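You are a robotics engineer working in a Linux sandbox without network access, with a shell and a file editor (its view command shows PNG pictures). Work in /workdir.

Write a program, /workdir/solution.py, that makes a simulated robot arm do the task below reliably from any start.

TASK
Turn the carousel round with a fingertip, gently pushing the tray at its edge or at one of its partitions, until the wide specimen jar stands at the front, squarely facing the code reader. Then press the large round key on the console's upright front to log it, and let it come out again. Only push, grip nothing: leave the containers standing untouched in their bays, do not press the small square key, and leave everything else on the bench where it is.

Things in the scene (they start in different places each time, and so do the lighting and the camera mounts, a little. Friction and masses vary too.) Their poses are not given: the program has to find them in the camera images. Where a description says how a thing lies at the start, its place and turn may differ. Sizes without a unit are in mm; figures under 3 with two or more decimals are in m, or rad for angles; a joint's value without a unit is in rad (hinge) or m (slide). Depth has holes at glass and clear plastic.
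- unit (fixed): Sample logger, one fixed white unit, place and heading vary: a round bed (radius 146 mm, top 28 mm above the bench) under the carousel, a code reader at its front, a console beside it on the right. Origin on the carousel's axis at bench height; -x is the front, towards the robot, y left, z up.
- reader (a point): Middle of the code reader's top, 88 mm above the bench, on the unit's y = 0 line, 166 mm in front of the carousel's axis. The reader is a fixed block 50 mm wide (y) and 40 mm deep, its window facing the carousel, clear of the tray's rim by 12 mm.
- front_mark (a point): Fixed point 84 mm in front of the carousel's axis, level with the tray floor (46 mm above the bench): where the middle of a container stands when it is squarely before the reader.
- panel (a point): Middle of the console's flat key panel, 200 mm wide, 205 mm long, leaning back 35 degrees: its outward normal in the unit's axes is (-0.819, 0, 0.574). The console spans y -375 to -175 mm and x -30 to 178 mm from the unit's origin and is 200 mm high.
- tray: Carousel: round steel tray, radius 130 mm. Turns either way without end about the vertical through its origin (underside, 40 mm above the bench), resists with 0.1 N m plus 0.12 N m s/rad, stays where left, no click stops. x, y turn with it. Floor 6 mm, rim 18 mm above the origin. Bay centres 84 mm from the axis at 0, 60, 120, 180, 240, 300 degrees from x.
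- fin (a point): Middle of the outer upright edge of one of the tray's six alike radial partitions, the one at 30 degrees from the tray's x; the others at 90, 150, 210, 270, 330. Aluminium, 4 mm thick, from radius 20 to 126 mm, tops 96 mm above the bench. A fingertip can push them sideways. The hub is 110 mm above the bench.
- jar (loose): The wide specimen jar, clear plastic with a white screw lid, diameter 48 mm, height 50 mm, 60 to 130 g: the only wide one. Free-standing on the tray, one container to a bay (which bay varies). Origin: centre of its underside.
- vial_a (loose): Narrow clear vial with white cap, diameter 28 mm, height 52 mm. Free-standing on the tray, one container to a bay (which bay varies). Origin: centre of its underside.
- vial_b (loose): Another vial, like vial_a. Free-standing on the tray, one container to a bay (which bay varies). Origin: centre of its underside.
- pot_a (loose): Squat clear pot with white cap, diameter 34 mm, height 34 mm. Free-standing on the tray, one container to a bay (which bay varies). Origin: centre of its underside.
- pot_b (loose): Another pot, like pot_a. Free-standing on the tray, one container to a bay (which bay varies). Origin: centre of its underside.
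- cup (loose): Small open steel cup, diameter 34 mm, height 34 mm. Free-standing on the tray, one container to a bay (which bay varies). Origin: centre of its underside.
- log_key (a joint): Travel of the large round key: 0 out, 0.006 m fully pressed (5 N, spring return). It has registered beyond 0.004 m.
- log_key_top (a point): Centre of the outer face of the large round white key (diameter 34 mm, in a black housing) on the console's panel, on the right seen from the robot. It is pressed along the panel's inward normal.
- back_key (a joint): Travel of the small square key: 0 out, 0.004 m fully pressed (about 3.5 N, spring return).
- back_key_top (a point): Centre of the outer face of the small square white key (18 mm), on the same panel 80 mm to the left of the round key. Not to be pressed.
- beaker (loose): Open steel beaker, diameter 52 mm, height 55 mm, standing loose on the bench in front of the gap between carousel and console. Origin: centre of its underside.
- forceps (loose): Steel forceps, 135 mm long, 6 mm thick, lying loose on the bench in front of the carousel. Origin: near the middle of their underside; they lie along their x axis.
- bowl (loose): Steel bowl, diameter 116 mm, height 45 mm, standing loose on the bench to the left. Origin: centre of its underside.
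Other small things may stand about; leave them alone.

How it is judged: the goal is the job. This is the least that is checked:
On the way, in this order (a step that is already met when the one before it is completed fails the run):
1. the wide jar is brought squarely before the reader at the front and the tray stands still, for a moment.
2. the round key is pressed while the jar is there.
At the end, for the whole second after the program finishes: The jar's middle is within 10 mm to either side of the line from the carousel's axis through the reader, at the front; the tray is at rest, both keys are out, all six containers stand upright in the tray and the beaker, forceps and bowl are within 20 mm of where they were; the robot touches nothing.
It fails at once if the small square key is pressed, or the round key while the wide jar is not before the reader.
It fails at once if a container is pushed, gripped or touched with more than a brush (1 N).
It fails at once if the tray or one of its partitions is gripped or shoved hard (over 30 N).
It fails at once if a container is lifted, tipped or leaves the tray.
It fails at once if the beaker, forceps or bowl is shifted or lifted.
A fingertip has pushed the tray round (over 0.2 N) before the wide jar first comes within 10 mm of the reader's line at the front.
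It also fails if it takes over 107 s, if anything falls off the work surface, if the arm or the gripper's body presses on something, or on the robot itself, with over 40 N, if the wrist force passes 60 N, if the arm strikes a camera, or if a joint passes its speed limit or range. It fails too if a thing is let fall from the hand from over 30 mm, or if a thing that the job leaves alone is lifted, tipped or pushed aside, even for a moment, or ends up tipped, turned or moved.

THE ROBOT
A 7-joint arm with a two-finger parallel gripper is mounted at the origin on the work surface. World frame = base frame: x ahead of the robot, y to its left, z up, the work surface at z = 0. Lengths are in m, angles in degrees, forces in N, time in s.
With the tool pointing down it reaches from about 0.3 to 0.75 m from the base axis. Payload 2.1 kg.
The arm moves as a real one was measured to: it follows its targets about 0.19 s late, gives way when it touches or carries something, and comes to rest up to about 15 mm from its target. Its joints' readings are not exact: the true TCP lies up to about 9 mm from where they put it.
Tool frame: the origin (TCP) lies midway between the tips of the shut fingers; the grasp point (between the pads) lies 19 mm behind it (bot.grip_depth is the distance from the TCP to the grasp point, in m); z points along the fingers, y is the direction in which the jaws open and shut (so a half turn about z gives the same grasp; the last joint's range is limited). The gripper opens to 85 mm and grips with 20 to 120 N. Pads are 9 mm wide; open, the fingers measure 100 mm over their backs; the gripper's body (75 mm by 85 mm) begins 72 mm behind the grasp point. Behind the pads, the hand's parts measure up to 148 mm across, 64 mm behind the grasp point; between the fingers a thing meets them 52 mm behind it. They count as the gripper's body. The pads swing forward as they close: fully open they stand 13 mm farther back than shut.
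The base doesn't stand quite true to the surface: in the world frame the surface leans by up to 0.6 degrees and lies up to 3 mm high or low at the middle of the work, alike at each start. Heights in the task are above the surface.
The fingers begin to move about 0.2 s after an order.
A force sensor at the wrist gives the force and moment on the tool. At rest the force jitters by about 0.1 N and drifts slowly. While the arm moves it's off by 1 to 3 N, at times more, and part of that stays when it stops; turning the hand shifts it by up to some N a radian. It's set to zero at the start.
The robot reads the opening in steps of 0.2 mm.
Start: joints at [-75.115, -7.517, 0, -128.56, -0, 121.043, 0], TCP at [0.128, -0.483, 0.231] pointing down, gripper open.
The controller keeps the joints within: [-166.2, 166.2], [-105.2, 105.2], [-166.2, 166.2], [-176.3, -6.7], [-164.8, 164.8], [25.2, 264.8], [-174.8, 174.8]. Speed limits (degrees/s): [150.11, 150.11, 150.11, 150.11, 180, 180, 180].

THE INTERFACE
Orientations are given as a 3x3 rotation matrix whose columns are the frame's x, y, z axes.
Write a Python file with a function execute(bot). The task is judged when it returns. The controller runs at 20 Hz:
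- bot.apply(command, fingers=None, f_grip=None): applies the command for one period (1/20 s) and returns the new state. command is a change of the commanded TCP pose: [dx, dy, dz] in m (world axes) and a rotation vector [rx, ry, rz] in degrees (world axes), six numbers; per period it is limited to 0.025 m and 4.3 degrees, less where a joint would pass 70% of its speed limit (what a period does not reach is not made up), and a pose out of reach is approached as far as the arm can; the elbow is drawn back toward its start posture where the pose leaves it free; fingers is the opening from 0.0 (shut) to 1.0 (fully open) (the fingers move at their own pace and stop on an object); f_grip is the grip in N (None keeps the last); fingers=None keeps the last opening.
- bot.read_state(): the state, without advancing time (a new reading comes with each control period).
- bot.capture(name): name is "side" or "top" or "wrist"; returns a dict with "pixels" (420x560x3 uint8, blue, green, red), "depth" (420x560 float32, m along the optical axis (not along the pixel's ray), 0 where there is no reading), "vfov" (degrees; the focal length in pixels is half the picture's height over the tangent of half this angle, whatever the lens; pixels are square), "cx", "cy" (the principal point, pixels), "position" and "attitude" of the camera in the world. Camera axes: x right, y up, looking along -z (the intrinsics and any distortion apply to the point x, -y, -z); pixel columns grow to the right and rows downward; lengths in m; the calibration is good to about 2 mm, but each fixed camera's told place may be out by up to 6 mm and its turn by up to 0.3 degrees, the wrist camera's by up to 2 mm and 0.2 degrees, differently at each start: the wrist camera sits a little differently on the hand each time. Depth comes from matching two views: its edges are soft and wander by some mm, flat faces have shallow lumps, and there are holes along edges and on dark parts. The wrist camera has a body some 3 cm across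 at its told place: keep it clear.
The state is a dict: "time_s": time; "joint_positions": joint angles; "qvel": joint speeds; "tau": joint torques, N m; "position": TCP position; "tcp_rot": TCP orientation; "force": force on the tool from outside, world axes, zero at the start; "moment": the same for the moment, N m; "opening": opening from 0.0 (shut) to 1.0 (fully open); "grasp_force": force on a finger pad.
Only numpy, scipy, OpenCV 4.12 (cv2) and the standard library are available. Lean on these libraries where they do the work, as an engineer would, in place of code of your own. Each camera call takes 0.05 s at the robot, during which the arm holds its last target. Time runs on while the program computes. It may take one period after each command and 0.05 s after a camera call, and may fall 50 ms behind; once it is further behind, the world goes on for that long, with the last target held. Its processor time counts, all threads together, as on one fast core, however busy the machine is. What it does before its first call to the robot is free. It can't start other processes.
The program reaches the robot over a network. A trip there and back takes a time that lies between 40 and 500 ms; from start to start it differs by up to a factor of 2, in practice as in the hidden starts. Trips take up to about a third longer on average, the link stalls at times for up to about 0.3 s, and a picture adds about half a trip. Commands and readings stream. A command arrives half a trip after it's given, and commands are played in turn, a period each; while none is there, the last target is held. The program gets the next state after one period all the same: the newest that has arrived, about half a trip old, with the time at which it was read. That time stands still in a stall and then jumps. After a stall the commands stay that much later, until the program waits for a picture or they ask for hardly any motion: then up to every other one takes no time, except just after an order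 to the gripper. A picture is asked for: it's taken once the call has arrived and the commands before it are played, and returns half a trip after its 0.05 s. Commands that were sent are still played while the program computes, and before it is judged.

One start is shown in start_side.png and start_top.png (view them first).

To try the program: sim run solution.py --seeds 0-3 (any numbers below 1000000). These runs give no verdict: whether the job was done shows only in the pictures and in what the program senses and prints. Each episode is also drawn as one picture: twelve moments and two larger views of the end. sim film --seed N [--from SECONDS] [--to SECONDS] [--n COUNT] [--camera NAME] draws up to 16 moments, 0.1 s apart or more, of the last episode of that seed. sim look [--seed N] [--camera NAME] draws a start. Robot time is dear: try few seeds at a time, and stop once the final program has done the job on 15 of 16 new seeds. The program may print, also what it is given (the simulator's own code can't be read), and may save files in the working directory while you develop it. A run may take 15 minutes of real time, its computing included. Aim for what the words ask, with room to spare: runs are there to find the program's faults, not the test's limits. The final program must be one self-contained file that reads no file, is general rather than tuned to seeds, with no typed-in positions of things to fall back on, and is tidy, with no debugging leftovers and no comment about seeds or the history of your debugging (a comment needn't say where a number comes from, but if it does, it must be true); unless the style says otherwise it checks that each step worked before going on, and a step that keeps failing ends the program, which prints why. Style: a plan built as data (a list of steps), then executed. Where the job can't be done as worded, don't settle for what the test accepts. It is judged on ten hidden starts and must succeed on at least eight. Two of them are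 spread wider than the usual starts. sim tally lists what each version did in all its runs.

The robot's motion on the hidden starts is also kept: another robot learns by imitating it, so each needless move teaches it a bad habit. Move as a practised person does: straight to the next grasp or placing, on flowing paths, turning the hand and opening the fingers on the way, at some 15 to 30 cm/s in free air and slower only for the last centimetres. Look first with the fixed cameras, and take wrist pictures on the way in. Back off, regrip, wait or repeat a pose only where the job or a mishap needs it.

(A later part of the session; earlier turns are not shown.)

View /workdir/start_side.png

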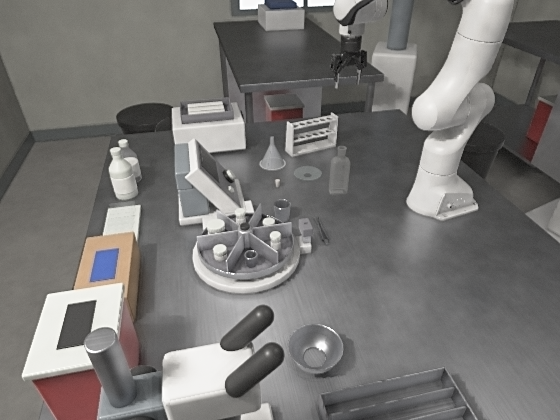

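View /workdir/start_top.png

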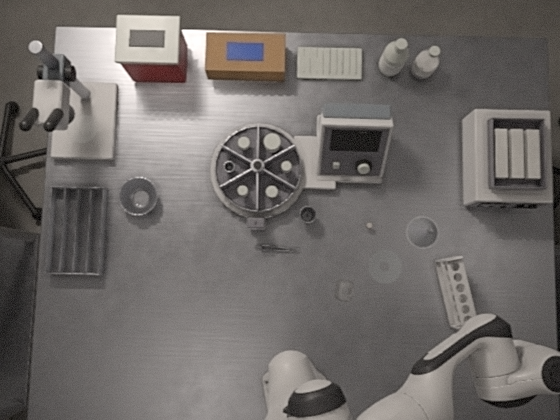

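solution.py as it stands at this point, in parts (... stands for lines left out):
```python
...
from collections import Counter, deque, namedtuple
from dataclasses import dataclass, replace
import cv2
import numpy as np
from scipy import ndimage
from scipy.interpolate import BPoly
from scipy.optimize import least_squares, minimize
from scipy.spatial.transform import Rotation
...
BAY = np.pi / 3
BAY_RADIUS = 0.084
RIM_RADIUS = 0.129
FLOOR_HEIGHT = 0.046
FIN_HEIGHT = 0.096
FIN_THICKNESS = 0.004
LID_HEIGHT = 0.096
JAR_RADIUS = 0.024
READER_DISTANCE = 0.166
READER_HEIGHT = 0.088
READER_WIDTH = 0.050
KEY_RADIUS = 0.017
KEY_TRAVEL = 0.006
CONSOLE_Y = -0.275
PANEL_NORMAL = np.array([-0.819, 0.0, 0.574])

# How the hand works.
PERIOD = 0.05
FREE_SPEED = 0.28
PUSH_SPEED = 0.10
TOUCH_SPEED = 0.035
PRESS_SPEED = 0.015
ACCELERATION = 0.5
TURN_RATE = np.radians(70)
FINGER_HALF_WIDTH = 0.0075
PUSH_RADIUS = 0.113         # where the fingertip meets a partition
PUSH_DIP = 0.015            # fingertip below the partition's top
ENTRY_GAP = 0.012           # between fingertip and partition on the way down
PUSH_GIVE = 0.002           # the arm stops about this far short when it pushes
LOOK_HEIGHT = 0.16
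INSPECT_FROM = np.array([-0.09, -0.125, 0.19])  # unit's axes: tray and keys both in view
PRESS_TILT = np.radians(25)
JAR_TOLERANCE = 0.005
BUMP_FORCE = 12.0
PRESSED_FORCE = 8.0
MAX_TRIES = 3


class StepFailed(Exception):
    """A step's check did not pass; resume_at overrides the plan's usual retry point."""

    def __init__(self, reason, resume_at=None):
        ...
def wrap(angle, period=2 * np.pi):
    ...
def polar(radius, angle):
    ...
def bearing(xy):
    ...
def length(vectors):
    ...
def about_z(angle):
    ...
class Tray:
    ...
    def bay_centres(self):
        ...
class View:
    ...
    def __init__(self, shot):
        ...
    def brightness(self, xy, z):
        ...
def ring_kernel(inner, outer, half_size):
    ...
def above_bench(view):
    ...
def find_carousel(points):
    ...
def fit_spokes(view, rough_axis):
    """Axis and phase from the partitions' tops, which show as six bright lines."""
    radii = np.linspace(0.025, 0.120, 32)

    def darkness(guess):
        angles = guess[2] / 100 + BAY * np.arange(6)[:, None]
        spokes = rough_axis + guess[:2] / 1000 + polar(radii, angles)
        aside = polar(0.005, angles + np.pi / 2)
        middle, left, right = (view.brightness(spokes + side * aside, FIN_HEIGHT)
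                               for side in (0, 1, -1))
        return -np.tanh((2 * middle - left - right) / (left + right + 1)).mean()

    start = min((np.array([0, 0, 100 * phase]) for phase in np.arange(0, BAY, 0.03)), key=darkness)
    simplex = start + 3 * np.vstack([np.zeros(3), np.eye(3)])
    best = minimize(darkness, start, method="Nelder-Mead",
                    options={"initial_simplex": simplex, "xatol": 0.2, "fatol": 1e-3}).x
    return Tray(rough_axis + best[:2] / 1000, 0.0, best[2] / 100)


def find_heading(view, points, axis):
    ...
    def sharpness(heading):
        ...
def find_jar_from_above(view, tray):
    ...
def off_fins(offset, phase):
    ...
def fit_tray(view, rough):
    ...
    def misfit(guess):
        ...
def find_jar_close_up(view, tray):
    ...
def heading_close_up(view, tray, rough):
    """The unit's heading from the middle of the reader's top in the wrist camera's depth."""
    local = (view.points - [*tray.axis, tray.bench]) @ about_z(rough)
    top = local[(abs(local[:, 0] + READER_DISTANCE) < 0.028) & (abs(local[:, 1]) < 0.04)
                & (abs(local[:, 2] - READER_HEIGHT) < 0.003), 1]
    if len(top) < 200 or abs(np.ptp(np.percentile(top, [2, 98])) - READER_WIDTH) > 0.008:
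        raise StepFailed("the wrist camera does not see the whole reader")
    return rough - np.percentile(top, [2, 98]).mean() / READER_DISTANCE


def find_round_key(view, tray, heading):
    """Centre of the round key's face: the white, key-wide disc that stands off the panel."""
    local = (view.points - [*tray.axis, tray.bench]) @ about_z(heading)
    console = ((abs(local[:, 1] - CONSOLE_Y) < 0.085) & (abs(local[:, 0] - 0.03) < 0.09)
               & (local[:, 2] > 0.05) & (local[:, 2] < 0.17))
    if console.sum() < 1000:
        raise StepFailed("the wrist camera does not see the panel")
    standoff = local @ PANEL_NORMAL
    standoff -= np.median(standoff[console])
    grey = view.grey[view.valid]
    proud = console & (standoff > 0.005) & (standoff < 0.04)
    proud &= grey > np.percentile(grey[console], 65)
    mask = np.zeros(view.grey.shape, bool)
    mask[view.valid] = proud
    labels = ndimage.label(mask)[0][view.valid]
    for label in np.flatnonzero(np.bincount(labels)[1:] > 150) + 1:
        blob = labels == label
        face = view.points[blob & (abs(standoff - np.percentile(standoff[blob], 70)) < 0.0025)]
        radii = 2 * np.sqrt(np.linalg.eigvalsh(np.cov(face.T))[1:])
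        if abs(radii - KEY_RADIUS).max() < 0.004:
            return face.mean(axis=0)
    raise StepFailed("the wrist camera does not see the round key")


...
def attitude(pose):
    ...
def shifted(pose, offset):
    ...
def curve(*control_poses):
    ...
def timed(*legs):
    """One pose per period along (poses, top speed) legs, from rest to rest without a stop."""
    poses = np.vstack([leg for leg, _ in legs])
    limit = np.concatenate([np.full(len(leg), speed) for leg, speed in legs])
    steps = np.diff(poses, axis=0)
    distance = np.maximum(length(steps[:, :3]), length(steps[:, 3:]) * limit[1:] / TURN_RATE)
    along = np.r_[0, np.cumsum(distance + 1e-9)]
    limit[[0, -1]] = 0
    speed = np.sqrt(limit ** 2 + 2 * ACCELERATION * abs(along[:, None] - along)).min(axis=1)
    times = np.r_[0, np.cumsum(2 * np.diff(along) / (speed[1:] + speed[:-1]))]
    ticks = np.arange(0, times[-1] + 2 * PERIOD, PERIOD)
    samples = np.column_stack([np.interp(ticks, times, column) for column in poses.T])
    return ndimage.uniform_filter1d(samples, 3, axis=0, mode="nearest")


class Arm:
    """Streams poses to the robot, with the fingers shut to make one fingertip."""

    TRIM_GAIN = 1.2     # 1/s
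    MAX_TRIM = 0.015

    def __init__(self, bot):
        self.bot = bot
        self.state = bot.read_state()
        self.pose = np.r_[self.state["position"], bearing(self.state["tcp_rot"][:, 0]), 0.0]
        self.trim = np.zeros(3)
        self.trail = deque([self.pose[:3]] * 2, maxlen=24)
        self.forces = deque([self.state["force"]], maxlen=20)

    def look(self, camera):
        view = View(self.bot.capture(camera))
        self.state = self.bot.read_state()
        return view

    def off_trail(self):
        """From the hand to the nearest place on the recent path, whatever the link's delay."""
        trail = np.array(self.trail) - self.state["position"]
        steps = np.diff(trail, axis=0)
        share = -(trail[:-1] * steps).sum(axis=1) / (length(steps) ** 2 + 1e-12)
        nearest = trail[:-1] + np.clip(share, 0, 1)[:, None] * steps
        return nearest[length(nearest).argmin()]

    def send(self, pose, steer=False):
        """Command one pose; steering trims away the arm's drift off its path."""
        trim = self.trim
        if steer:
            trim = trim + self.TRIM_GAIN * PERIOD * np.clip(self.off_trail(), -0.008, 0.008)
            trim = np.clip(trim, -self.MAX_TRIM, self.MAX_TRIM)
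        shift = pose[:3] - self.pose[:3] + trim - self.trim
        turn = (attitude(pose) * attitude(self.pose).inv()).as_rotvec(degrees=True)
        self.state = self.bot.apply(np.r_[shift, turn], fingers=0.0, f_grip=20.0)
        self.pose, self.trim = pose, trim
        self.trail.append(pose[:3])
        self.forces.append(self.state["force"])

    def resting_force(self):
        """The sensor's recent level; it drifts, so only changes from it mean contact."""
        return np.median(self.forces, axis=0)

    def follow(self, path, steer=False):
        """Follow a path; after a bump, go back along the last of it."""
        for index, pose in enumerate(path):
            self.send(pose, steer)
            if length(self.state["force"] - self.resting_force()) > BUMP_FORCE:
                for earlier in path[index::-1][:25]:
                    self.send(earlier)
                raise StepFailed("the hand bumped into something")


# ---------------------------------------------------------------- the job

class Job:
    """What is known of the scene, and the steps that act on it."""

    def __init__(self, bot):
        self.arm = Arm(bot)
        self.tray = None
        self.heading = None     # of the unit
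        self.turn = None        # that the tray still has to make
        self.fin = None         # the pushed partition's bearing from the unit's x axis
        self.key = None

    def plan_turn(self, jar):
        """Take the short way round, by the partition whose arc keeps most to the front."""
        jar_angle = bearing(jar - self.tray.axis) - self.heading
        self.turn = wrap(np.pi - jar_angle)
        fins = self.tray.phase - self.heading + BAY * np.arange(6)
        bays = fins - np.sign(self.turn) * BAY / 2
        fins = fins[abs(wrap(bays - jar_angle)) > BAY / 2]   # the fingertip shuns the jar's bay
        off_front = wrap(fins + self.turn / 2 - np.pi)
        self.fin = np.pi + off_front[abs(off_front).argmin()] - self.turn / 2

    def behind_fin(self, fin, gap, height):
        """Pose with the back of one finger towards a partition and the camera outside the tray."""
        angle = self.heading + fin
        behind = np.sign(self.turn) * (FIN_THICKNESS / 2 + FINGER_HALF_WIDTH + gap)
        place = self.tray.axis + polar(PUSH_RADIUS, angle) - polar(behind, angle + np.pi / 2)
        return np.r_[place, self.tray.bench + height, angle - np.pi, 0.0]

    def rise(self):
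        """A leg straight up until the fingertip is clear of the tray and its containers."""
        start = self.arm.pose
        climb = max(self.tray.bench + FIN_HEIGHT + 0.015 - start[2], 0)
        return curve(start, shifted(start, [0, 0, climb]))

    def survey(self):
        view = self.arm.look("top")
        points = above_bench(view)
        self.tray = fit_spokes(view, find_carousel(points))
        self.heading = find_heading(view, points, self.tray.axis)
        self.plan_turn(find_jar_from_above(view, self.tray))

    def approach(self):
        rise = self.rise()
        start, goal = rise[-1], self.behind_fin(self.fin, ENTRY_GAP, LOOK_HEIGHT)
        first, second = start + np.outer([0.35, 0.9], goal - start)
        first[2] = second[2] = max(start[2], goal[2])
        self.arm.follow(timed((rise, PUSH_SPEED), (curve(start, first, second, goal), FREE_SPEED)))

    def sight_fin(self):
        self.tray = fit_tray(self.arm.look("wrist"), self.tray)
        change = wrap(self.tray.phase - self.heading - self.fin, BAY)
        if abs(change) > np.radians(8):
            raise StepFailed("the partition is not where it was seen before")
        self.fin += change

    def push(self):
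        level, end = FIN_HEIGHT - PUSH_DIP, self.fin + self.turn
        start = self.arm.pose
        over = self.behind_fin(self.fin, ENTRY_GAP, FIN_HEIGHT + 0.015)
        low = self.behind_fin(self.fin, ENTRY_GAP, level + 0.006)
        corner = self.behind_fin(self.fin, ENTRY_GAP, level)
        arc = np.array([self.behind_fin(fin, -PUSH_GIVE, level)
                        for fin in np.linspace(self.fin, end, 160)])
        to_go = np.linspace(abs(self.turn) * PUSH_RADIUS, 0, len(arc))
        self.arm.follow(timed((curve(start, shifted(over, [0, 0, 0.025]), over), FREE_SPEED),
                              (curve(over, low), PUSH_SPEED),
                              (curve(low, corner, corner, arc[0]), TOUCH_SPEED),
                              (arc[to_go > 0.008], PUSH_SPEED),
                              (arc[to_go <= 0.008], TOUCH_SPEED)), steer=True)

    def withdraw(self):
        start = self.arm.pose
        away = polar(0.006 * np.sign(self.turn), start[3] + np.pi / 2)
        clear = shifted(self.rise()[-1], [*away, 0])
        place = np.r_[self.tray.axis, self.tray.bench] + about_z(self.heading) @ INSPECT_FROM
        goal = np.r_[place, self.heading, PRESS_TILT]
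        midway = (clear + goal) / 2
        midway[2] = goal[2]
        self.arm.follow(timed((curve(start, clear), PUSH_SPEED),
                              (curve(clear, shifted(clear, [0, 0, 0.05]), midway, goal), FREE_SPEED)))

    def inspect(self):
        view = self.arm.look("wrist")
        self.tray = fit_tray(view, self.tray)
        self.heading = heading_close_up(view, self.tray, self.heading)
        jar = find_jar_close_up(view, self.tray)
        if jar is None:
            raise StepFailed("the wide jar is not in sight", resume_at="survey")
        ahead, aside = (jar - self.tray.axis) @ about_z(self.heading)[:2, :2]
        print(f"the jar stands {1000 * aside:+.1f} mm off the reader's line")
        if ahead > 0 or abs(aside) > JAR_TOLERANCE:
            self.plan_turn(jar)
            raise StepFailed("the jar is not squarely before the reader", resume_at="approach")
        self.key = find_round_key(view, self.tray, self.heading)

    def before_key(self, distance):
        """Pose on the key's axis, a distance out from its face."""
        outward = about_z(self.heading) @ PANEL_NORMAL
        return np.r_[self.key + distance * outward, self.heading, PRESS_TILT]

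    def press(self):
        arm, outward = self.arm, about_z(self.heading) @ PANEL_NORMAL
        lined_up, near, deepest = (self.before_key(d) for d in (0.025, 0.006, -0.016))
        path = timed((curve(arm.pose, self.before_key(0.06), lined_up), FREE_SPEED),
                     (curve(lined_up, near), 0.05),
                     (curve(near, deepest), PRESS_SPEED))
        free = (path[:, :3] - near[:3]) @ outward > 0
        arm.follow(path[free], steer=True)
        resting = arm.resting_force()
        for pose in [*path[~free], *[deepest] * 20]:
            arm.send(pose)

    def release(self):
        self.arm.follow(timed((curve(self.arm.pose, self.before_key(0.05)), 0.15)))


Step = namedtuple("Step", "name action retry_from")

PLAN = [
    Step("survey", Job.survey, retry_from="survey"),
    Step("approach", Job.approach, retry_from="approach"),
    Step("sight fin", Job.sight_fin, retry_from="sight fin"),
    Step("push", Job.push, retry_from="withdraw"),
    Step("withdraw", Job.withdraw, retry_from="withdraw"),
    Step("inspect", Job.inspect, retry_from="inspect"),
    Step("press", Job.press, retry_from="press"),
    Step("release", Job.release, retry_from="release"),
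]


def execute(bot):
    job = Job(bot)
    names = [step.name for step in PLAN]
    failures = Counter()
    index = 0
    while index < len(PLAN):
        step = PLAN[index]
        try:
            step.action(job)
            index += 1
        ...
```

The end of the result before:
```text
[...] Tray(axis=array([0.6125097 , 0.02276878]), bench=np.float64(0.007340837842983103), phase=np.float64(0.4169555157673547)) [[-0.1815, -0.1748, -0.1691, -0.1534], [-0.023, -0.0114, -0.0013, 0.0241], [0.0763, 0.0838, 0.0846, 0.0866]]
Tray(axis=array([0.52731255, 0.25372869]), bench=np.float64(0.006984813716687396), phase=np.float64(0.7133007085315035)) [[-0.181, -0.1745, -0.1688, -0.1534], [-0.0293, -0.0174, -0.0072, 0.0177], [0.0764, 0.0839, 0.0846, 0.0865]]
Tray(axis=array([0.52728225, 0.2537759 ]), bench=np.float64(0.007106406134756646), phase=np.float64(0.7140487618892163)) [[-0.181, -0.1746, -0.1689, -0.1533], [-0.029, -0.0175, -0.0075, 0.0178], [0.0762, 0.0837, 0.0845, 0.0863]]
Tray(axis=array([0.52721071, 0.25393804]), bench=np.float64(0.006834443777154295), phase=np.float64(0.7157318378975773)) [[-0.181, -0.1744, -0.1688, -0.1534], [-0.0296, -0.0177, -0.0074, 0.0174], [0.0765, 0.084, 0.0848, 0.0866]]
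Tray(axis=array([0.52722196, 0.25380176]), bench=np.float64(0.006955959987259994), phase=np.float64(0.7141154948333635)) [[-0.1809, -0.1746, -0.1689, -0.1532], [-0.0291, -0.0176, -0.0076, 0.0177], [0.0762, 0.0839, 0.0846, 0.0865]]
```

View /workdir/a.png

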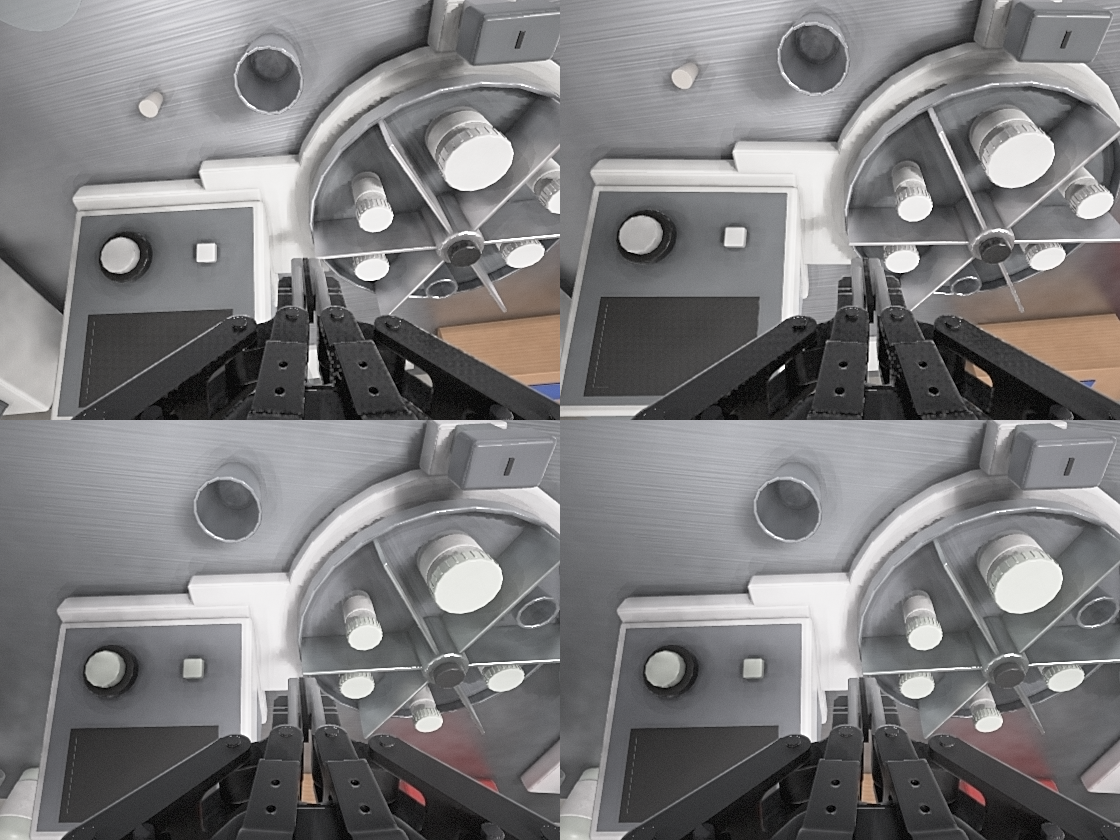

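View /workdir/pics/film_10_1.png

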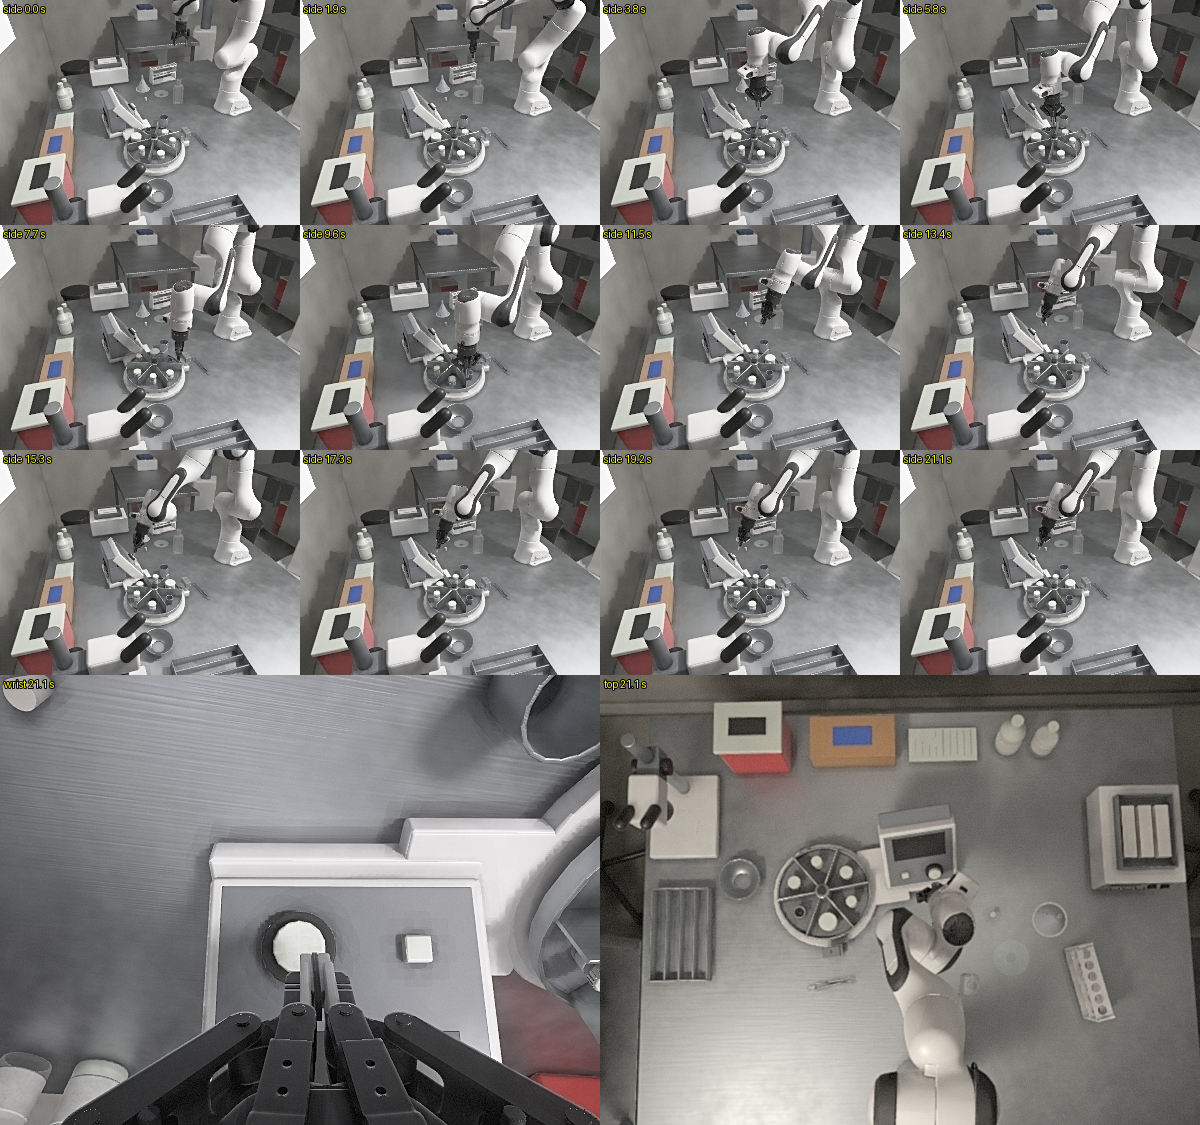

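```bash
cd /workdir; python3 - <<'E'
s=open('solution.py').read()
a=s.index('class Arm:');b=s.index('# ---------------------------------------------------------------- the job')
s=s[:a]+'''class Arm:
    """Streams poses to the robot, with the fingers shut to make one fingertip."""

    def __init__(self, bot):
        self.bot = bot
        self.state = bot.read_state()
        self.pose = np.r_[self.state["position"], bearing(self.state["tcp_rot"][:, 0]), 0.0]
        self.forces = deque([self.state["force"]], maxlen=12)

    def look(self, camera):
        return View(self.bot.capture(camera))

    def send(self, pose):
        shift = pose[:3] - self.pose[:3]
        turn = (attitude(pose) * attitude(self.pose).inv()).as_rotvec(degrees=True)
        self.state = self.bot.apply(np.r_[shift, turn], fingers=0.0, f_grip=20.0)
        self.pose = pose
        self.forces.append(self.state["force"])

    def recent_force(self):
        """The sensor's recent level; it drifts, so only changes from it mean contact."""
        return np.median(self.forces, axis=0)

    def follow_until(self, path, condition):
        """Follow a path until the condition holds, and tell whether it did."""
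        for pose in path:
            self.send(pose)
            if condition():
                return True
        return False

    def follow(self, path):
        """Follow a path that should need little force; after a bump, retrace the last of it."""
        for index, pose in enumerate(path):
            self.send(pose)
            if length(self.state["force"] - self.recent_force()) > BUMP_FORCE:
                for earlier in path[index::-1][:ROUND_TRIP]:
                    self.send(earlier)
                raise StepFailed("the hand bumped into something")


'''+s[b:]
s=s.replace('TOUCH_SPEED)), steer=True)','TOUCH_SPEED)))')
a=s.index('    def before_key(');b=s.index('Step = namedtuple')
s=s[:a]+'''    def before_key(self, distance):
        """Pose on the key's axis, a distance out from its face."""
        return np.r_[self.key + distance * self.outward, self.heading, PRESS_TILT]

    def from_key(self):
        """The fingertip's measured distance out from the key's face, and off the key's axis."""
        offset = self.arm.state["position"] - self.key
        return offset @ self.outward, length(np.cross(offset, self.outward))

    def back_off(self):
        """Leave the key along its axis, and tell whether the fingertip came clear."""
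        clear = self.before_key(0.05)
        for pose in timed((curve(self.arm.pose, clear), 0.15)):
            self.arm.send(pose)
        return self.arm.follow_until([clear] * ROUND_TRIP, lambda: self.from_key()[0] > 0.02)

    def press(self):
        """Go in along the panel's normal until the force shows that the key is at its stop."""
        arm = self.arm
        wide, lined_up, near, down, deepest = map(self.before_key, (0.065, 0.03, 0.012, -0.009, -0.024))
        path = timed((curve(arm.pose, wide, lined_up), FREE_SPEED),
                     (curve(lined_up, near), PUSH_SPEED),
                     (curve(near, down), TOUCH_SPEED),
                     (curve(down, deepest), CREEP_SPEED))
        in_the_air = (path[:, :3] - self.key) @ self.outward > 0
        arm.follow(path[in_the_air])
        unloaded = arm.recent_force()
        stopped = arm.follow_until([*path[~in_the_air], *[deepest] * ROUND_TRIP],
                                   lambda: (arm.state["force"] - unloaded) @ self.outward > PRESSED_FORCE)
        out, aside = self.from_key()
        if not stopped or abs(out) > KEY_TRAVEL + 0.002 or aside > KEY_RADIUS - 0.005:
            self.back_off()
            raise StepFailed("the fingertip did not feel the key go down to its stop")

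    def release(self):
        if not self.back_off():
            raise StepFailed("the fingertip has not left the key")


'''+s[b:]
s=s.replace('''        self.key = None

''','''        self.key = None         # centre of the round key's face

    @property
    def outward(self):
        return about_z(self.heading) @ PANEL_NORMAL

''')
s=s.replace('Job.press, retry_from="press"','Job.press, retry_from="withdraw"')
s=s.replace("PRESS_SPEED = 0.015","CREEP_SPEED = 0.008").replace("PRESSED_FORCE = 8.0","PRESSED_FORCE = 9.0         # well over the key's 5 N spring").replace("BUMP_FORCE = 12.0","BUMP_FORCE = 14.0")
s=s.replace("PERIOD = 0.05\n","PERIOD = 0.05\nROUND_TRIP = 24             # periods within which a command shows in the readings\n")
s=s.replace("ENTRY_GAP = 0.012","ENTRY_GAP = 0.014").replace("PUSH_GIVE = 0.002","PUSH_GIVE = 0.004").replace("PUSH_RADIUS = 0.113","PUSH_RADIUS = 0.114")
s=s.replace("[-0.09, -0.125, 0.19]","[-0.11, -0.11, 0.19]")
a=s.index('    top = local[(abs');b=s.index('def find_round_key')
s=s[:a]+'''    block = local[(abs(local[:, 0] + READER_DISTANCE) < 0.028) & (abs(local[:, 1]) < 0.045)
                  & (abs(local[:, 2] - READER_HEIGHT) < 0.012)]
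    if len(block) < 300:
        raise StepFailed("the wrist camera does not see the reader")
    edges = np.percentile(block[block[:, 2] > np.median(block[:, 2]) - 0.003, 1], [1, 99])
    if abs(np.ptp(edges) - READER_WIDTH) > 0.01:
        raise StepFailed("the wrist camera does not see the whole reader")
    return rough - edges.mean() / READER_DISTANCE


'''+s[b:]
open('solution.py','w').write(s)
h=open('harness.txt').read()
h=h.replace("J[0].arm.trim.copy()","np.zeros(3)")
h+='''        F=np.array([l[3]['force'] for l in log]);M={m[0]:m for m in marks};n=M['press'][1]+25
        bump=max(length(F[i]-np.median(F[max(0,i-11):i+1],0)) for i in range(n))
        T=M['push'][3];P=np.array([l[3]['position'] for l in log[M['push'][1]:M['inspect'][1]]]);C=P[:,:2]-T.axis
        z=(P[:,2]-T.bench)*1e3;low=np.flatnonzero(z<96);sg=np.sign(M['push'][5]);an=M['push'][4]+M['push'][6]
        gap=-sg*(C@polar(1.,an+np.pi/2))*1e3-9.5;i0=low[0];mid=low[6:-5]
        print('entry gap %.1f max %.1f | r %.0f..%.0f z %.0f..%.0f | n low gaps %d | bump %.1f'%(gap[i0],gap[low[:8]].max(),1e3*length(C[low]).min(),1e3*length(C[low]).max(),z[mid].min(),z[mid].max(),np.diff(low).max(),bump))
        Q=np.array([l[3]['position'] for l in log[n:]])-j.key;o=Q@j.outward;k=o.argmin()
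        print('key local',(1e3*(j.key-[*j.tray.axis,j.tray.bench])@about_z(j.heading)).round(1),'deepest %.1f'%(o[k]*1e3),'lateral',(1e3*Q[k]@Rotation.from_euler('ZY',[j.heading,np.radians(35)]).as_matrix()[:,1:]).round(1),'trip',round(caps[0][2]['time_s'],2))
'''
open('harness.txt','w').write(h)
E
mkdir -p old; mv data/r_* old; cat solution.py harness.txt > dev.py; sim run dev.py --seeds 2-5
```

```text
seed 2: ran (16.69 s, 0.23 s of it while the program computed)
  peaks (forces smoothed over 0.04 s; joint_speed as a share of its limit): {'wrist_N': 15.31, 'joint_speed': 0.65}
  printed:
    the jar stands -0.9 mm off the reader's line
    the jar is logged
    data/r_1799222170043.pkl T 14.4 axis [ 0.608 -0.011] hd -7.7 turn -141 fin 231 TOP CHECK [-84.1  -1.1]
    entry gap 10.2 max 10.2 | r 109..116 z 75..81 | n low gaps 1 | bump 4.0
    key local [  -5.3 -308.2   90.1] deepest -0.3 lateral [ 4.1 -5.5] trip 0.28
seed 3: ran (15.55 s, 0.22 s of it while the program computed)
  peaks (forces smoothed over 0.04 s; joint_speed as a share of its limit): {'wrist_N': 17.28, 'joint_speed': 0.49}
  printed:
    the jar stands -0.7 mm off the reader's line
    the jar is logged
    data/r_1799222167960.pkl T 12.8 axis [0.585 0.167] hd 0.9 turn -23 fin 233 TOP CHECK [-84.1  -0.2]
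    entry gap 10.5 max 10.5 | r 110..117 z 75..81 | n low gaps 1 | bump 3.2
    key local [  -4.5 -309.2   91. ] deepest -1.1 lateral [ 3.2 -5.2] trip 0.4
seed 4: ran (16.31 s, 0.28 s of it while the program computed)
  peaks (forces smoothed over 0.04 s; joint_speed as a share of its limit): {'wrist_N': 16.44, 'joint_speed': 0.66}
  printed:
    the jar stands -0.1 mm off the reader's line
    the jar is logged
    data/r_1799222168564.pkl T 13.8 axis [0.598 0.013] hd -8.2 turn -83 fin 174 TOP CHECK [-85.3  -0.9]
    entry gap 15.6 max 15.6 | r 111..122 z 80..82 | n low gaps 1 | bump 3.2
    key local [  -4.8 -310.2   91.4] deepest 2.3 lateral [ 4.2 -5.8] trip 0.32
seed 5: ran (17.72 s, 0.23 s of it while the program computed)
  peaks (forces smoothed over 0.04 s; joint_speed as a share of its limit): {'wrist_N': 13.1, 'joint_speed': 0.43}
  printed:
    the jar stands -1.0 mm off the reader's line
    the jar is logged
    data/r_1799222170072.pkl T 15.3 axis [0.609 0.105] hd -4.7 turn 99 fin 171 TOP CHECK [-83.9  -1.3]
    entry gap 11.9 max 12.4 | r 113..120 z 76..81 | n low gaps 1 | bump 3.4
    key local [  -4.8 -307.3   90.3] deepest -2.5 lateral [ 3.4 -4.9] trip 0.31
seed 2 drawn, picture: /workdir/pics/film_14_2.png
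seed 3 drawn, picture: /workdir/pics/film_14_3.png
seed 4 drawn, picture: /workdir/pics/film_14_4.png
seed 5 drawn, picture: /workdir/pics/film_14_5.png
4 run
```

```bash
cd /workdir; cat > v5.py <<'E'
import pickle,glob,numpy as np,cv2
from solution import *
np.set_printoptions(precision=1,suppress=True,linewidth=200)
for f in sorted(glob.glob('data/r_*'))[-4:]:
    d=pickle.load(open(f,'rb'));M={m[0]:m for m in d['marks']};L=d['log'];m=M['press'];T=Tray(**m[3]);h=m[4]
    qd=abs(np.array([l[3]['qvel'] for l in L]))/[150,150,150,150,180,180,180]*100
    print(f,[(k,v[1]) for k,v in M.items()],qd.max(0),qd.argmax(0))
    R=Rotation.from_euler('ZY',[h,np.radians(35)]).as_matrix()
    for c in (d['caps'][2],d['caps'][-1]):
        v=View(c[1]);loc=(v.points-m[7])@R;g=v.grey[v.valid];rr=length(loc[:,1:])
        w=(rr<.03)&(abs(loc[:,0])<.008)&(g>np.percentile(g[(rr<.012)&(abs(loc[:,0])<.008)],50)*.85)
        pan=(rr>.04)&(rr<.06)&(abs(loc[:,0]-.02)<.015);ring=(rr>.02)&(rr<.024)&(abs(loc[:,0]-.01)<.015)
        print('  face',1e3*np.median(loc[w,0]),1e3*np.percentile(loc[w,1:],[1,99],axis=0).T.ravel(),'panel',1e3*np.percentile(loc[pan,0],[10,50,90]),'ring',1e3*np.percentile(loc[ring,0],[10,50]))
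    print(np.array([[1e3*(l[3]['position']-m[7])@R[:,0],(l[3]['force']-L[m[1]+35][3]['force'])@R[:,0]] for l in L[m[1]+35:]]).T)
E
python3 v5.py; sim film --seed 4 --from 11 --to 14 --n 12 --camera wrist
```

```text
data/r_1799222167960.pkl [('survey', 0), ('approach', 0), ('sight fin', 63), ('push', 63), ('withdraw', 107), ('inspect', 138), ('press', 138), ('release', 199)] [20.  25.1 29.6 28.4 41.5 24.7 48.6] [ 40 136 163 137 167 137 166]
  face 0.17003500003185537 [-18.4  15.5 -15.   16. ] panel [19.5 21.2 23.4] ring [ 8.7 10.8]
  face -3.9667616379560986 [-21.2  10.5 -22.1   2.6] panel [16.1 17.8 19.4] ring [-4.2  4. ]
[[-49.7 -41.3 -35.4 -31.8 -26.9 -22.6 -18.5 -15.3 -13.4 -11.2  -9.8  -8.2  -7.   -5.5  -4.4  -2.8  -1.8  -1.2  -0.4  -0.1   0.3   0.4   0.6   0.7   0.8   0.8   0.9   0.9   1.    1.    1.    1.
    1.1   1.1   1.1   1.1   1.1   1.1   1.1   0.9   0.7   0.4  -0.9  -2.3  -6.5  -9.9 -14.5 -20.4]
 [  0.   -0.3   0.5   0.5   0.6   0.6   1.3   0.6   1.2   0.3   0.5   0.9   0.1  -1.2  -1.2  -2.5  -3.4  -3.6  -4.   -3.9  -4.5  -4.4  -4.8  -6.7  -7.7  -9.3 -10.  -11.3 -12.1 -13.2 -13.8 -14.4
  -15.1 -16.  -16.4 -16.8 -16.8 -16.9 -15.3  -9.3  -6.5  -3.7  -2.6  -1.9   0.5   1.2   1.1   0.3]]
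data/r_1799222168564.pkl [('survey', 0), ('approach', 0), ('sight fin', 58), ('push', 58), ('withdraw', 127), ('inspect', 173), ('press', 173), ('release', 225)] [23.6 31.4 35.1 31.5 65.8 25.1 65.6] [196 201 195 169 198 170 198]
  face 0.04793936269680198 [-18.7  13.7 -16.6  14.6] panel [19.8 21.3 23.2] ring [ 8.8 10.7]
  face -4.981388135859016 [-20.9   8.  -22.4   3.3] panel [15.2 17.  18.6] ring [-4.4  4.2]
[[-39.9 -34.9 -28.6 -24.  -20.  -16.9 -14.2 -12.1 -10.2  -8.6  -7.3  -6.2  -5.1  -4.3  -3.4  -2.6  -2.4  -2.4  -2.4  -2.4  -2.4  -2.4  -2.3  -2.3  -2.3  -2.3  -2.3  -2.4  -2.4  -2.7  -3.1  -3.7
   -6.4  -9.7 -13.1 -17.7 -22.8]
 [  0.    0.1  -0.1   0.6   1.1   0.1   0.6   0.5   0.2  -1.7  -1.8  -2.9  -3.5  -4.1  -5.1  -7.8 -14.6 -14.3 -13.8 -13.6 -14.5 -14.5 -15.1 -15.8 -16.3 -16.3 -15.7 -13.7 -11.5  -6.2  -3.9  -3.6
   -2.5   0.5   0.5   0.5   0.5]]
data/r_1799222170043.pkl [('survey', 0), ('approach', 0), ('sight fin', 54), ('push', 54), ('withdraw', 145), ('inspect', 191), ('press', 191), ('release', 244)] [23.9 33.9 34.3 30.  65.  24.4 63.9] [213 217 212 182 215 184 215]
  face 0.18524332863394485 [-16.8  15.3 -14.9  15.2] panel [19.6 21.2 23.3] ring [ 8.7 10.9]
  face -4.276047139462695 [-21.7   8.5 -21.    5.3] panel [15.8 17.5 19.2] ring [-4.2  4.9]
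[[-33.8 -28.3 -23.4 -19.4 -15.7 -13.5 -11.   -9.8  -7.9  -6.2  -5.   -3.9  -3.   -2.4  -1.4  -0.7  -0.2   0.1   0.1   0.1   0.1   0.2   0.2   0.2   0.3   0.3   0.3   0.2   0.1  -0.1  -0.5  -1.5
   -3.6  -6.8 -10.1 -14.9 -21.1]
 [  0.   -1.   -0.4   0.   -0.2  -0.1  -0.6  -0.6  -0.5  -1.8  -2.6  -3.1  -3.7  -4.1  -4.8  -5.   -5.2 -13.2 -13.7 -12.7 -13.7 -14.  -14.7 -15.1 -15.8 -15.6 -14.9 -13.8 -11.3  -7.   -4.5  -3.8
   -2.9   0.2   0.8   0.9   0.5]]
data/r_1799222170072.pkl [('survey', 0), ('approach', 0), ('sight fin', 67), ('push', 67), ('withdraw', 142), ('inspect', 188), ('press', 188), ('release', 256)] [20.  25.4 26.3 26.2 32.1 21.4 42.6] [ 40  64 209 180 214 182 214]
  face 0.1700659687402679 [-18.6  15.2 -15.7  14.7] panel [19.5 21.2 23.5] ring [ 8.7 10.9]
  face -3.220087099022475 [-21.9   7.7 -21.5   2.4] panel [16.9 18.5 20. ] ring [-3.6  4.6]
[[-37.8 -34.  -28.  -22.9 -19.9 -17.8 -14.8 -12.6 -10.5  -8.9  -7.1  -5.6  -4.   -2.8  -1.6  -0.7   0.    0.4   0.6   0.8   1.    1.1   1.3   1.5   1.7   1.9   2.1   2.2   2.2   2.3   2.3   2.3
    2.3   2.3   2.4   2.4   2.4   2.4   2.5   2.5   2.5   2.5   2.5   2.5   2.4   2.3   2.    1.2  -0.9  -3.3  -7.6 -11.3 -16.3 -22.4]
 [  0.    1.1   0.7   1.1   0.8   0.9   0.5   0.4  -0.1   0.1   0.3   0.2  -1.4  -2.   -2.7  -3.1  -3.6  -3.9  -3.9  -4.3  -4.4  -4.2  -4.4  -4.4  -4.7  -4.9  -4.9  -7.3  -7.7  -7.6  -8.3  -8.7
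   -9.3  -9.6 -10.  -10.3 -11.  -11.6 -12.  -12.5 -12.9 -12.9 -12.7 -12.6 -11.9  -8.7  -4.3  -3.3  -2.3  -1.1   0.5   0.6  -1.   -1. ]]
picture: /workdir/pics/part_0_4.png
```

View /workdir/pics/part_0_4.png

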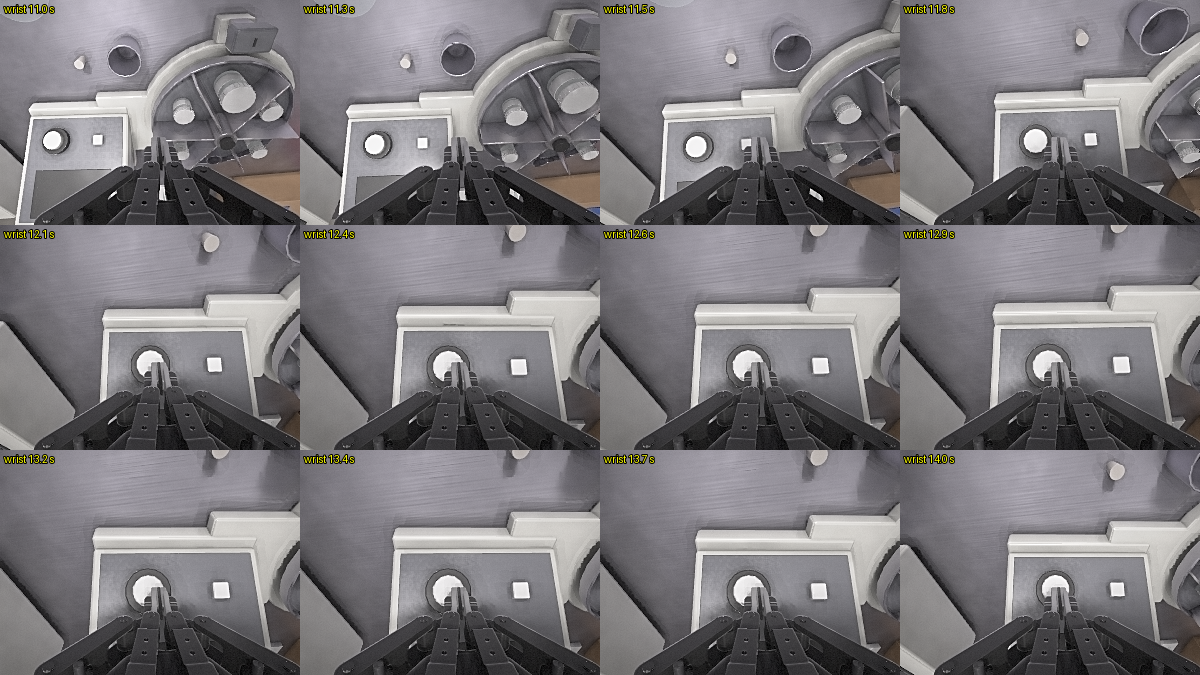

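```bash
cd /workdir; cat > v6.py <<'E'
import pickle,glob,numpy as np,cv2
from solution import *
np.set_printoptions(precision=1,suppress=True,linewidth=200)
for f in sorted(glob.glob('data/r_*'))[-4:]:
    d=pickle.load(open(f,'rb'));M={m[0]:m for m in d['marks']};L=d['log'];m=M['press'];T=Tray(**m[3]);h=m[4];h0=M['approach'][4]
    T0=Tray(**M['approach'][3]);T1=Tray(**M['push'][3])
    tcp=d['caps'][2][2]['position'];k2=tcp+about_z(h0-h)@(m[7]-tcp)
    R=Rotation.from_euler('ZY',[h,np.radians(35)]).as_matrix()
    print('dh %.2f dphase %.2f'%(np.degrees(h-h0),np.degrees(wrap(T1.phase-T0.phase,BAY))),'corr',1e3*(k2-m[7])@R,'ax',1e3*(T1.axis-T0.axis),1e3*(T.axis-T0.axis),L[m[1]][3]['joint_positions'],L[-1][3]['joint_positions'])
E
python3 v6.py
```

```text
dh 1.62 dphase 0.79 corr [-4.8 -2.9 -3.3] ax [4.5 1.7] [3.3 2.6] [  -0.2  -20.7    8.5 -158.2    2.5  161.     4.6] [ -11.1    9.    -1.1 -138.    35.8  168.5  -49. ]
dh 2.46 dphase 1.42 corr [-7.1 -4.3 -5. ] ax [13.  -1.2] [ 9.4 -1.4] [   3.9  -19.3  -16.1 -156.7  -15.3  161.5   10.1] [ -14.3   13.8  -13.6 -130.4   43.3  162.   -61. ]
dh 1.93 dphase 1.08 corr [-5.4 -3.5 -3.8] ax [-4.  -4.5] [-5.  -4.2] [   3.2  -20.   -19.4 -156.5  -13.2  160.9    3.9] [ -17.3   15.1  -13.6 -128.    43.5  160.   -63.5]
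dh 2.15 dphase 0.51 corr [-6.5 -3.7 -4.5] ax [8.8 0.1] [ 3.6 -2.5] [ -11.9  -18.4   14.6 -155.6    7.9  161.2   -0.2] [ -23.4   10.5    4.6 -135.7   32.3  168.2  -46.5]
```

```bash
cd /workdir; python3 - <<'E'
s=open('solution.py').read()
def r(a,b):
    global s
    assert s.count(a)==1,a
    s=s.replace(a,b)
r("np.radians(25)","np.radians(15)")
r("[-0.11, -0.11, 0.19]","[-0.10, -0.11, 0.18]")
r("def plan_turn(self, jar):","def plan_turn(self, jar, heading):")
r('''        jar_angle = bearing(jar - self.tray.axis) - self.heading
        self.turn = wrap(np.pi - jar_angle)
''','''        jar_angle = bearing(jar - self.tray.axis) - self.heading
        self.turn = wrap(heading + np.pi - bearing(jar - self.tray.axis))
''')
r("self.plan_turn(find_jar_from_above(view, self.tray))","self.plan_turn(find_jar_from_above(view, self.tray), self.heading)")
r("self.heading = heading_close_up(","heading = heading_close_up(")
r("(jar - self.tray.axis) @ about_z(self.heading)[:2, :2]","(jar - self.tray.axis) @ about_z(heading)[:2, :2]")
r("self.plan_turn(jar)","self.plan_turn(jar, heading)")
r('''        self.key = find_round_key(view, self.tray, self.heading)
''','''        # An error in the hand's yaw reading turns all that the wrist camera sees about the
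        # fingertip; the heading from the top camera tells by how much.
        key, tip = find_round_key(view, self.tray, heading), self.arm.pose[:3]
        self.key = tip + about_z(self.heading - heading) @ (key - tip)
''')
r('''        first, second = start + np.outer([0.35, 0.9], goal - start)
''','''        first, second = start + np.outer([0.35, 0.9], goal - start)
        first[:2] *= max(1, BASE_BERTH / length(first[:2]))
''')
r("LOOK_HEIGHT = 0.16\n","BASE_BERTH = 0.38           # the way to the tray bends out round the robot's base\nLOOK_HEIGHT = 0.16\n")
r("(0.065, 0.03, 0.012, -0.009, -0.024)","(0.065, 0.03, 0.01, -0.012, -0.026)")
r("(path[:, :3] - self.key) @ self.outward > 0","(path[:, :3] - self.key) @ self.outward > -0.003")
open('solution.py','w').write(s)
E
mv data/r_* old; cat solution.py harness.txt > dev.py; sim run dev.py --seeds 6-9; python3 v5.py
```

```bash
cd /workdir; sim look --seed 100 --camera top; ls pics
```

```text
seed 6: ran (17.59 s, 0.31 s of it while the program computed)
  peaks (forces smoothed over 0.04 s; joint_speed as a share of its limit): {'wrist_N': 11.22, 'joint_speed': 0.37}
  printed:
    the jar stands +3.2 mm off the reader's line
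    the jar is logged
    data/r_1799222268665.pkl T 15.0 axis [0.597 0.014] hd -2.2 turn 89 fin 180 TOP CHECK [-91.4   0.8]
    entry gap 14.0 max 14.0 | r 114..120 z 79..82 | n low gaps 1 | bump 4.1
    key local [  -2.1 -310.2   91.4] deepest -4.8 lateral [ 3.3 -5.1] trip 0.34
seed 7: ran (18.69 s, 0.25 s of it while the program computed)
  peaks (forces smoothed over 0.04 s; joint_speed as a share of its limit): {'wrist_N': 17.64, 'joint_speed': 0.42}
  printed:
    the jar stands -0.4 mm off the reader's line
    the jar is logged
    data/r_1799222269775.pkl T 15.8 axis [0.556 0.204] hd -4.9 turn -98 fin 188 TOP CHECK [-83.9  -0.5]
    entry gap 15.5 max 15.5 | r 110..121 z 81..82 | n low gaps 1 | bump 3.7
    key local [  -1.3 -310.7   88.8] deepest -4.1 lateral [ 1.3 -4.8] trip 0.38
seed 8: ran (18.11 s, 0.24 s of it while the program computed)
  peaks (forces smoothed over 0.04 s; joint_speed as a share of its limit): {'wrist_N': 14.18, 'joint_speed': 0.47}
  printed:
    the jar stands -1.0 mm off the reader's line
    the jar is logged
    data/r_1799222271231.pkl T 15.5 axis [0.581 0.211] hd 4.5 turn -87 fin 178 TOP CHECK [-85.2  -2.3]
    entry gap 15.4 max 15.4 | r 111..121 z 81..82 | n low gaps 1 | bump 3.6
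    key local [  -1.5 -312.    89.7] deepest -4.9 lateral [ 1.4 -5.3] trip 0.38
seed 9: ran (15.82 s, 0.26 s of it while the program computed)
  peaks (forces smoothed over 0.04 s; joint_speed as a share of its limit): {'wrist_N': 10.85, 'joint_speed': 0.4}
  printed:
    the jar stands +1.4 mm off the reader's line
    the jar is logged
    data/r_1799222268202.pkl T 13.5 axis [0.629 0.113] hd 3.9 turn 20 fin 130 TOP CHECK [-84.    1.2]
    entry gap 10.5 max 10.8 | r 109..119 z 74..81 | n low gaps 1 | bump 3.7
    key local [-2.000e-01 -3.113e+02  9.080e+01] deepest -6.2 lateral [ 2.7 -5. ] trip 0.28
seed 6 drawn, picture: /workdir/pics/film_18_6.png
seed 7 drawn, picture: /workdir/pics/film_18_7.png
seed 8 drawn, picture: /workdir/pics/film_18_8.png
seed 9 drawn, picture: /workdir/pics/film_18_9.png
4 run
data/r_1799222268202.pkl [('survey', 0), ('approach', 0), ('sight fin', 73), ('push', 73), ('withdraw', 116), ('inspect', 149), ('press', 149), ('release', 223)] [17.8 28.5 13.1 22.4 16.7 15.5 40.3] [ 39  68 144  68  67 145 145]
  face 5.7626725656418865 [-12.5  18.1 -11.2  18.4] panel [25.4 27.2 29.8] ring [ 9.7 15.2]
  face 1.728362670020828 [-17.    3.3 -17.9   2.9] panel [21.7 23.5 25.8] ring [10.  11.6]
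[[-31.8 -27.6 -22.4 -18.7 -15.3 -13.3 -11.2  -9.5  -7.6  -6.3  -4.8  -3.2  -1.3   0.1   1.4   2.3   3.1   3.5   3.8   3.9   4.1   4.2   4.3   4.6   4.8   5.    5.3   5.5   5.8   5.9   5.9   6.
    6.    6.    6.    6.    6.    6.    6.    6.1   6.1   6.1   6.1   6.1   6.2   6.2   6.2   6.1   6.1   6.1   6.1   6.    5.6   4.4   2.3  -0.4  -5.9 -10.  -15.4 -20.1]
 [  0.   -0.2   0.7   0.3   0.3  -0.7  -0.1  -0.2  -0.6  -0.8  -0.5  -1.2  -1.1  -2.1  -2.3  -3.   -3.6  -3.8  -4.2  -4.6  -4.7  -4.5  -4.7  -4.8  -4.8  -5.1  -5.2  -5.4  -5.4  -7.8  -7.8  -7.8
   -7.5  -7.4  -7.6  -8.   -8.4  -8.7  -9.2  -9.5  -9.8 -10.2 -10.4 -11.  -11.1 -11.3 -11.2 -10.9 -10.8 -10.6 -10.   -7.5  -5.1  -4.4  -2.6  -1.2  -0.2  -0.2  -1.2  -0.4]]
data/r_1799222268665.pkl [('survey', 0), ('approach', 0), ('sight fin', 60), ('push', 60), ('withdraw', 130), ('inspect', 174), ('press', 174), ('release', 247)] [18.8 23.5 11.9 21.2  8.9 13.5 37.2] [ 36 202 194 202 155 169 169]
  face 3.4814116174679284 [-14.9  16.2 -13.3  16.6] panel [23.  24.6 27. ] ring [12.1 13.4]
  face -0.3040149191479831 [-18.1  13.3 -21.2  -1.5] panel [19.9 21.2 22.9] ring [3.1 8.9]
[[-39.7 -34.8 -27.6 -23.6 -19.  -16.3 -13.7 -11.3  -9.8  -8.2  -6.5  -5.   -3.5  -2.1  -0.5   0.5   1.4   2.2   2.6   2.8   3.    3.1   3.3   3.5   3.7   3.9   4.1   4.4   4.5   4.5   4.5   4.5
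    4.5   4.6   4.6   4.6   4.6   4.6   4.6   4.7   4.7   4.7   4.7   4.7   4.7   4.8   4.8   4.7   4.7   4.7   4.7   4.6   4.3   3.4   1.5  -0.3  -4.6  -9.2 -13.5 -20.9]
 [  0.    0.3   1.1   0.8   1.    1.3   1.1   0.2   1.    0.9   0.4   1.   -0.1  -0.   -1.5  -2.6  -3.2  -3.3  -3.2  -3.1  -3.3  -3.5  -3.5  -3.6  -4.   -4.   -4.2  -4.5  -7.1  -6.6  -6.7  -6.7
   -6.7  -6.8  -7.3  -7.4  -7.8  -8.3  -8.5  -8.6  -9.4  -9.6  -9.9  -9.9 -10.4 -10.8 -10.5 -10.6 -10.   -9.9  -9.2  -7.4  -4.2  -3.2  -2.1  -0.5   1.    0.1   0.3  -1.1]]
data/r_1799222269775.pkl [('survey', 0), ('approach', 0), ('sight fin', 67), ('push', 67), ('withdraw', 141), ('inspect', 186), ('press', 186), ('release', 254)] [22.3 23.6 16.9 29.7 18.9 15.5 41.8] [ 45  65 215 181 222 182 182]
  face 4.215869246371369 [-13.9  17.2 -12.6  17.9] panel [23.9 25.6 28.3] ring [12.8 14. ]
  face -0.0676928730892411 [-20.3   8.2 -18.2   6.2] panel [19.8 21.6 23.9] ring [6.2 9.6]
[[-67.1 -61.9 -56.5 -51.9 -46.3 -39.9 -34.6 -29.6 -25.1 -21.7 -17.7 -14.9 -12.8 -10.4  -8.8  -7.1  -5.2  -3.7  -2.1  -0.8   0.3   1.1   1.8   2.5   2.8   3.1   3.2   3.4   3.5   3.6   3.7   3.7
    3.7   3.8   3.8   3.8   3.8   3.9   3.9   3.9   3.9   4.    4.    4.    4.    4.    4.1   4.1   4.    4.    4.    3.7   3.3   2.5   0.6  -2.2  -5.2 -10.  -13.1 -20.  -25.1]
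 [  0.    0.5  -0.9   0.1   0.5   1.    0.8   0.4   1.1   1.    1.8   1.8   1.2   1.4   1.4   1.1   1.5   0.8  -0.6  -1.3  -1.9  -2.5  -3.   -3.1  -3.4  -3.6  -3.9  -4.   -4.   -6.1  -7.   -7.6
   -8.2  -9.1  -9.6 -10.1 -10.6 -11.5 -12.1 -12.8 -13.3 -13.7 -14.4 -15.1 -15.3 -16.  -16.1 -16.5 -15.8 -15.1 -15.1  -6.6  -3.7  -2.7  -1.5  -0.3   0.8   1.    1.    2.3   1.4]]
data/r_1799222271231.pkl [('survey', 0), ('approach', 0), ('sight fin', 68), ('push', 68), ('withdraw', 138), ('inspect', 183), ('press', 183), ('release', 251)] [22.7 23.4 12.4 27.5 18.3 16.6 47.2] [ 51  67 204 176 210 178 178]
  face 4.822237572046453 [-12.5  16.3 -11.3  17.6] panel [24.6 26.2 29. ] ring [13.2 14.6]
  face 1.2359989395211821 [-18.2   5.  -18.5   1.5] panel [20.9 22.6 24.9] ring [ 9.5 10.7]
[[-42.9 -35.2 -30.7 -25.1 -21.  -17.5 -15.6 -13.2 -10.5  -8.8  -7.5  -6.   -4.2  -2.7  -1.1   0.2   1.    2.    2.5   2.7   2.9   3.1   3.2   3.4   3.6   3.8   4.    4.3   4.5   4.6   4.6   4.6
    4.7   4.7   4.7   4.7   4.8   4.8   4.8   4.8   4.8   4.8   4.9   4.9   4.8   4.8   4.6   4.5   4.1   3.    1.2  -1.9  -6.5 -11.2 -15.4 -20.7]
 [  0.   -0.3  -0.    0.8   1.2   0.1   0.7   0.6   0.3  -0.    0.1  -0.1   0.2  -0.8  -2.2  -3.   -2.6  -3.5  -3.7  -4.   -4.3  -4.5  -4.4  -4.6  -4.7  -4.7  -5.2  -5.2  -7.1  -8.2  -8.6  -9.2
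   -9.9 -10.3 -10.7 -11.3 -11.9 -12.2 -12.5 -13.3 -13.6 -13.5 -14.1 -14.  -12.9 -12.2  -8.1  -5.   -4.   -3.   -2.    0.3   0.7   0.6  -0.1  -0.6]]
```

```text
picture: /workdir/pics/look_1.png
film_10_0.png
film_10_1.png
film_14_2.png
film_14_3.png
film_14_4.png
film_14_5.png
film_18_6.png
film_18_7.png
film_18_8.png
film_18_9.png
film_8_0.png
film_8_1.png
look_1.png
part_0_4.png
```

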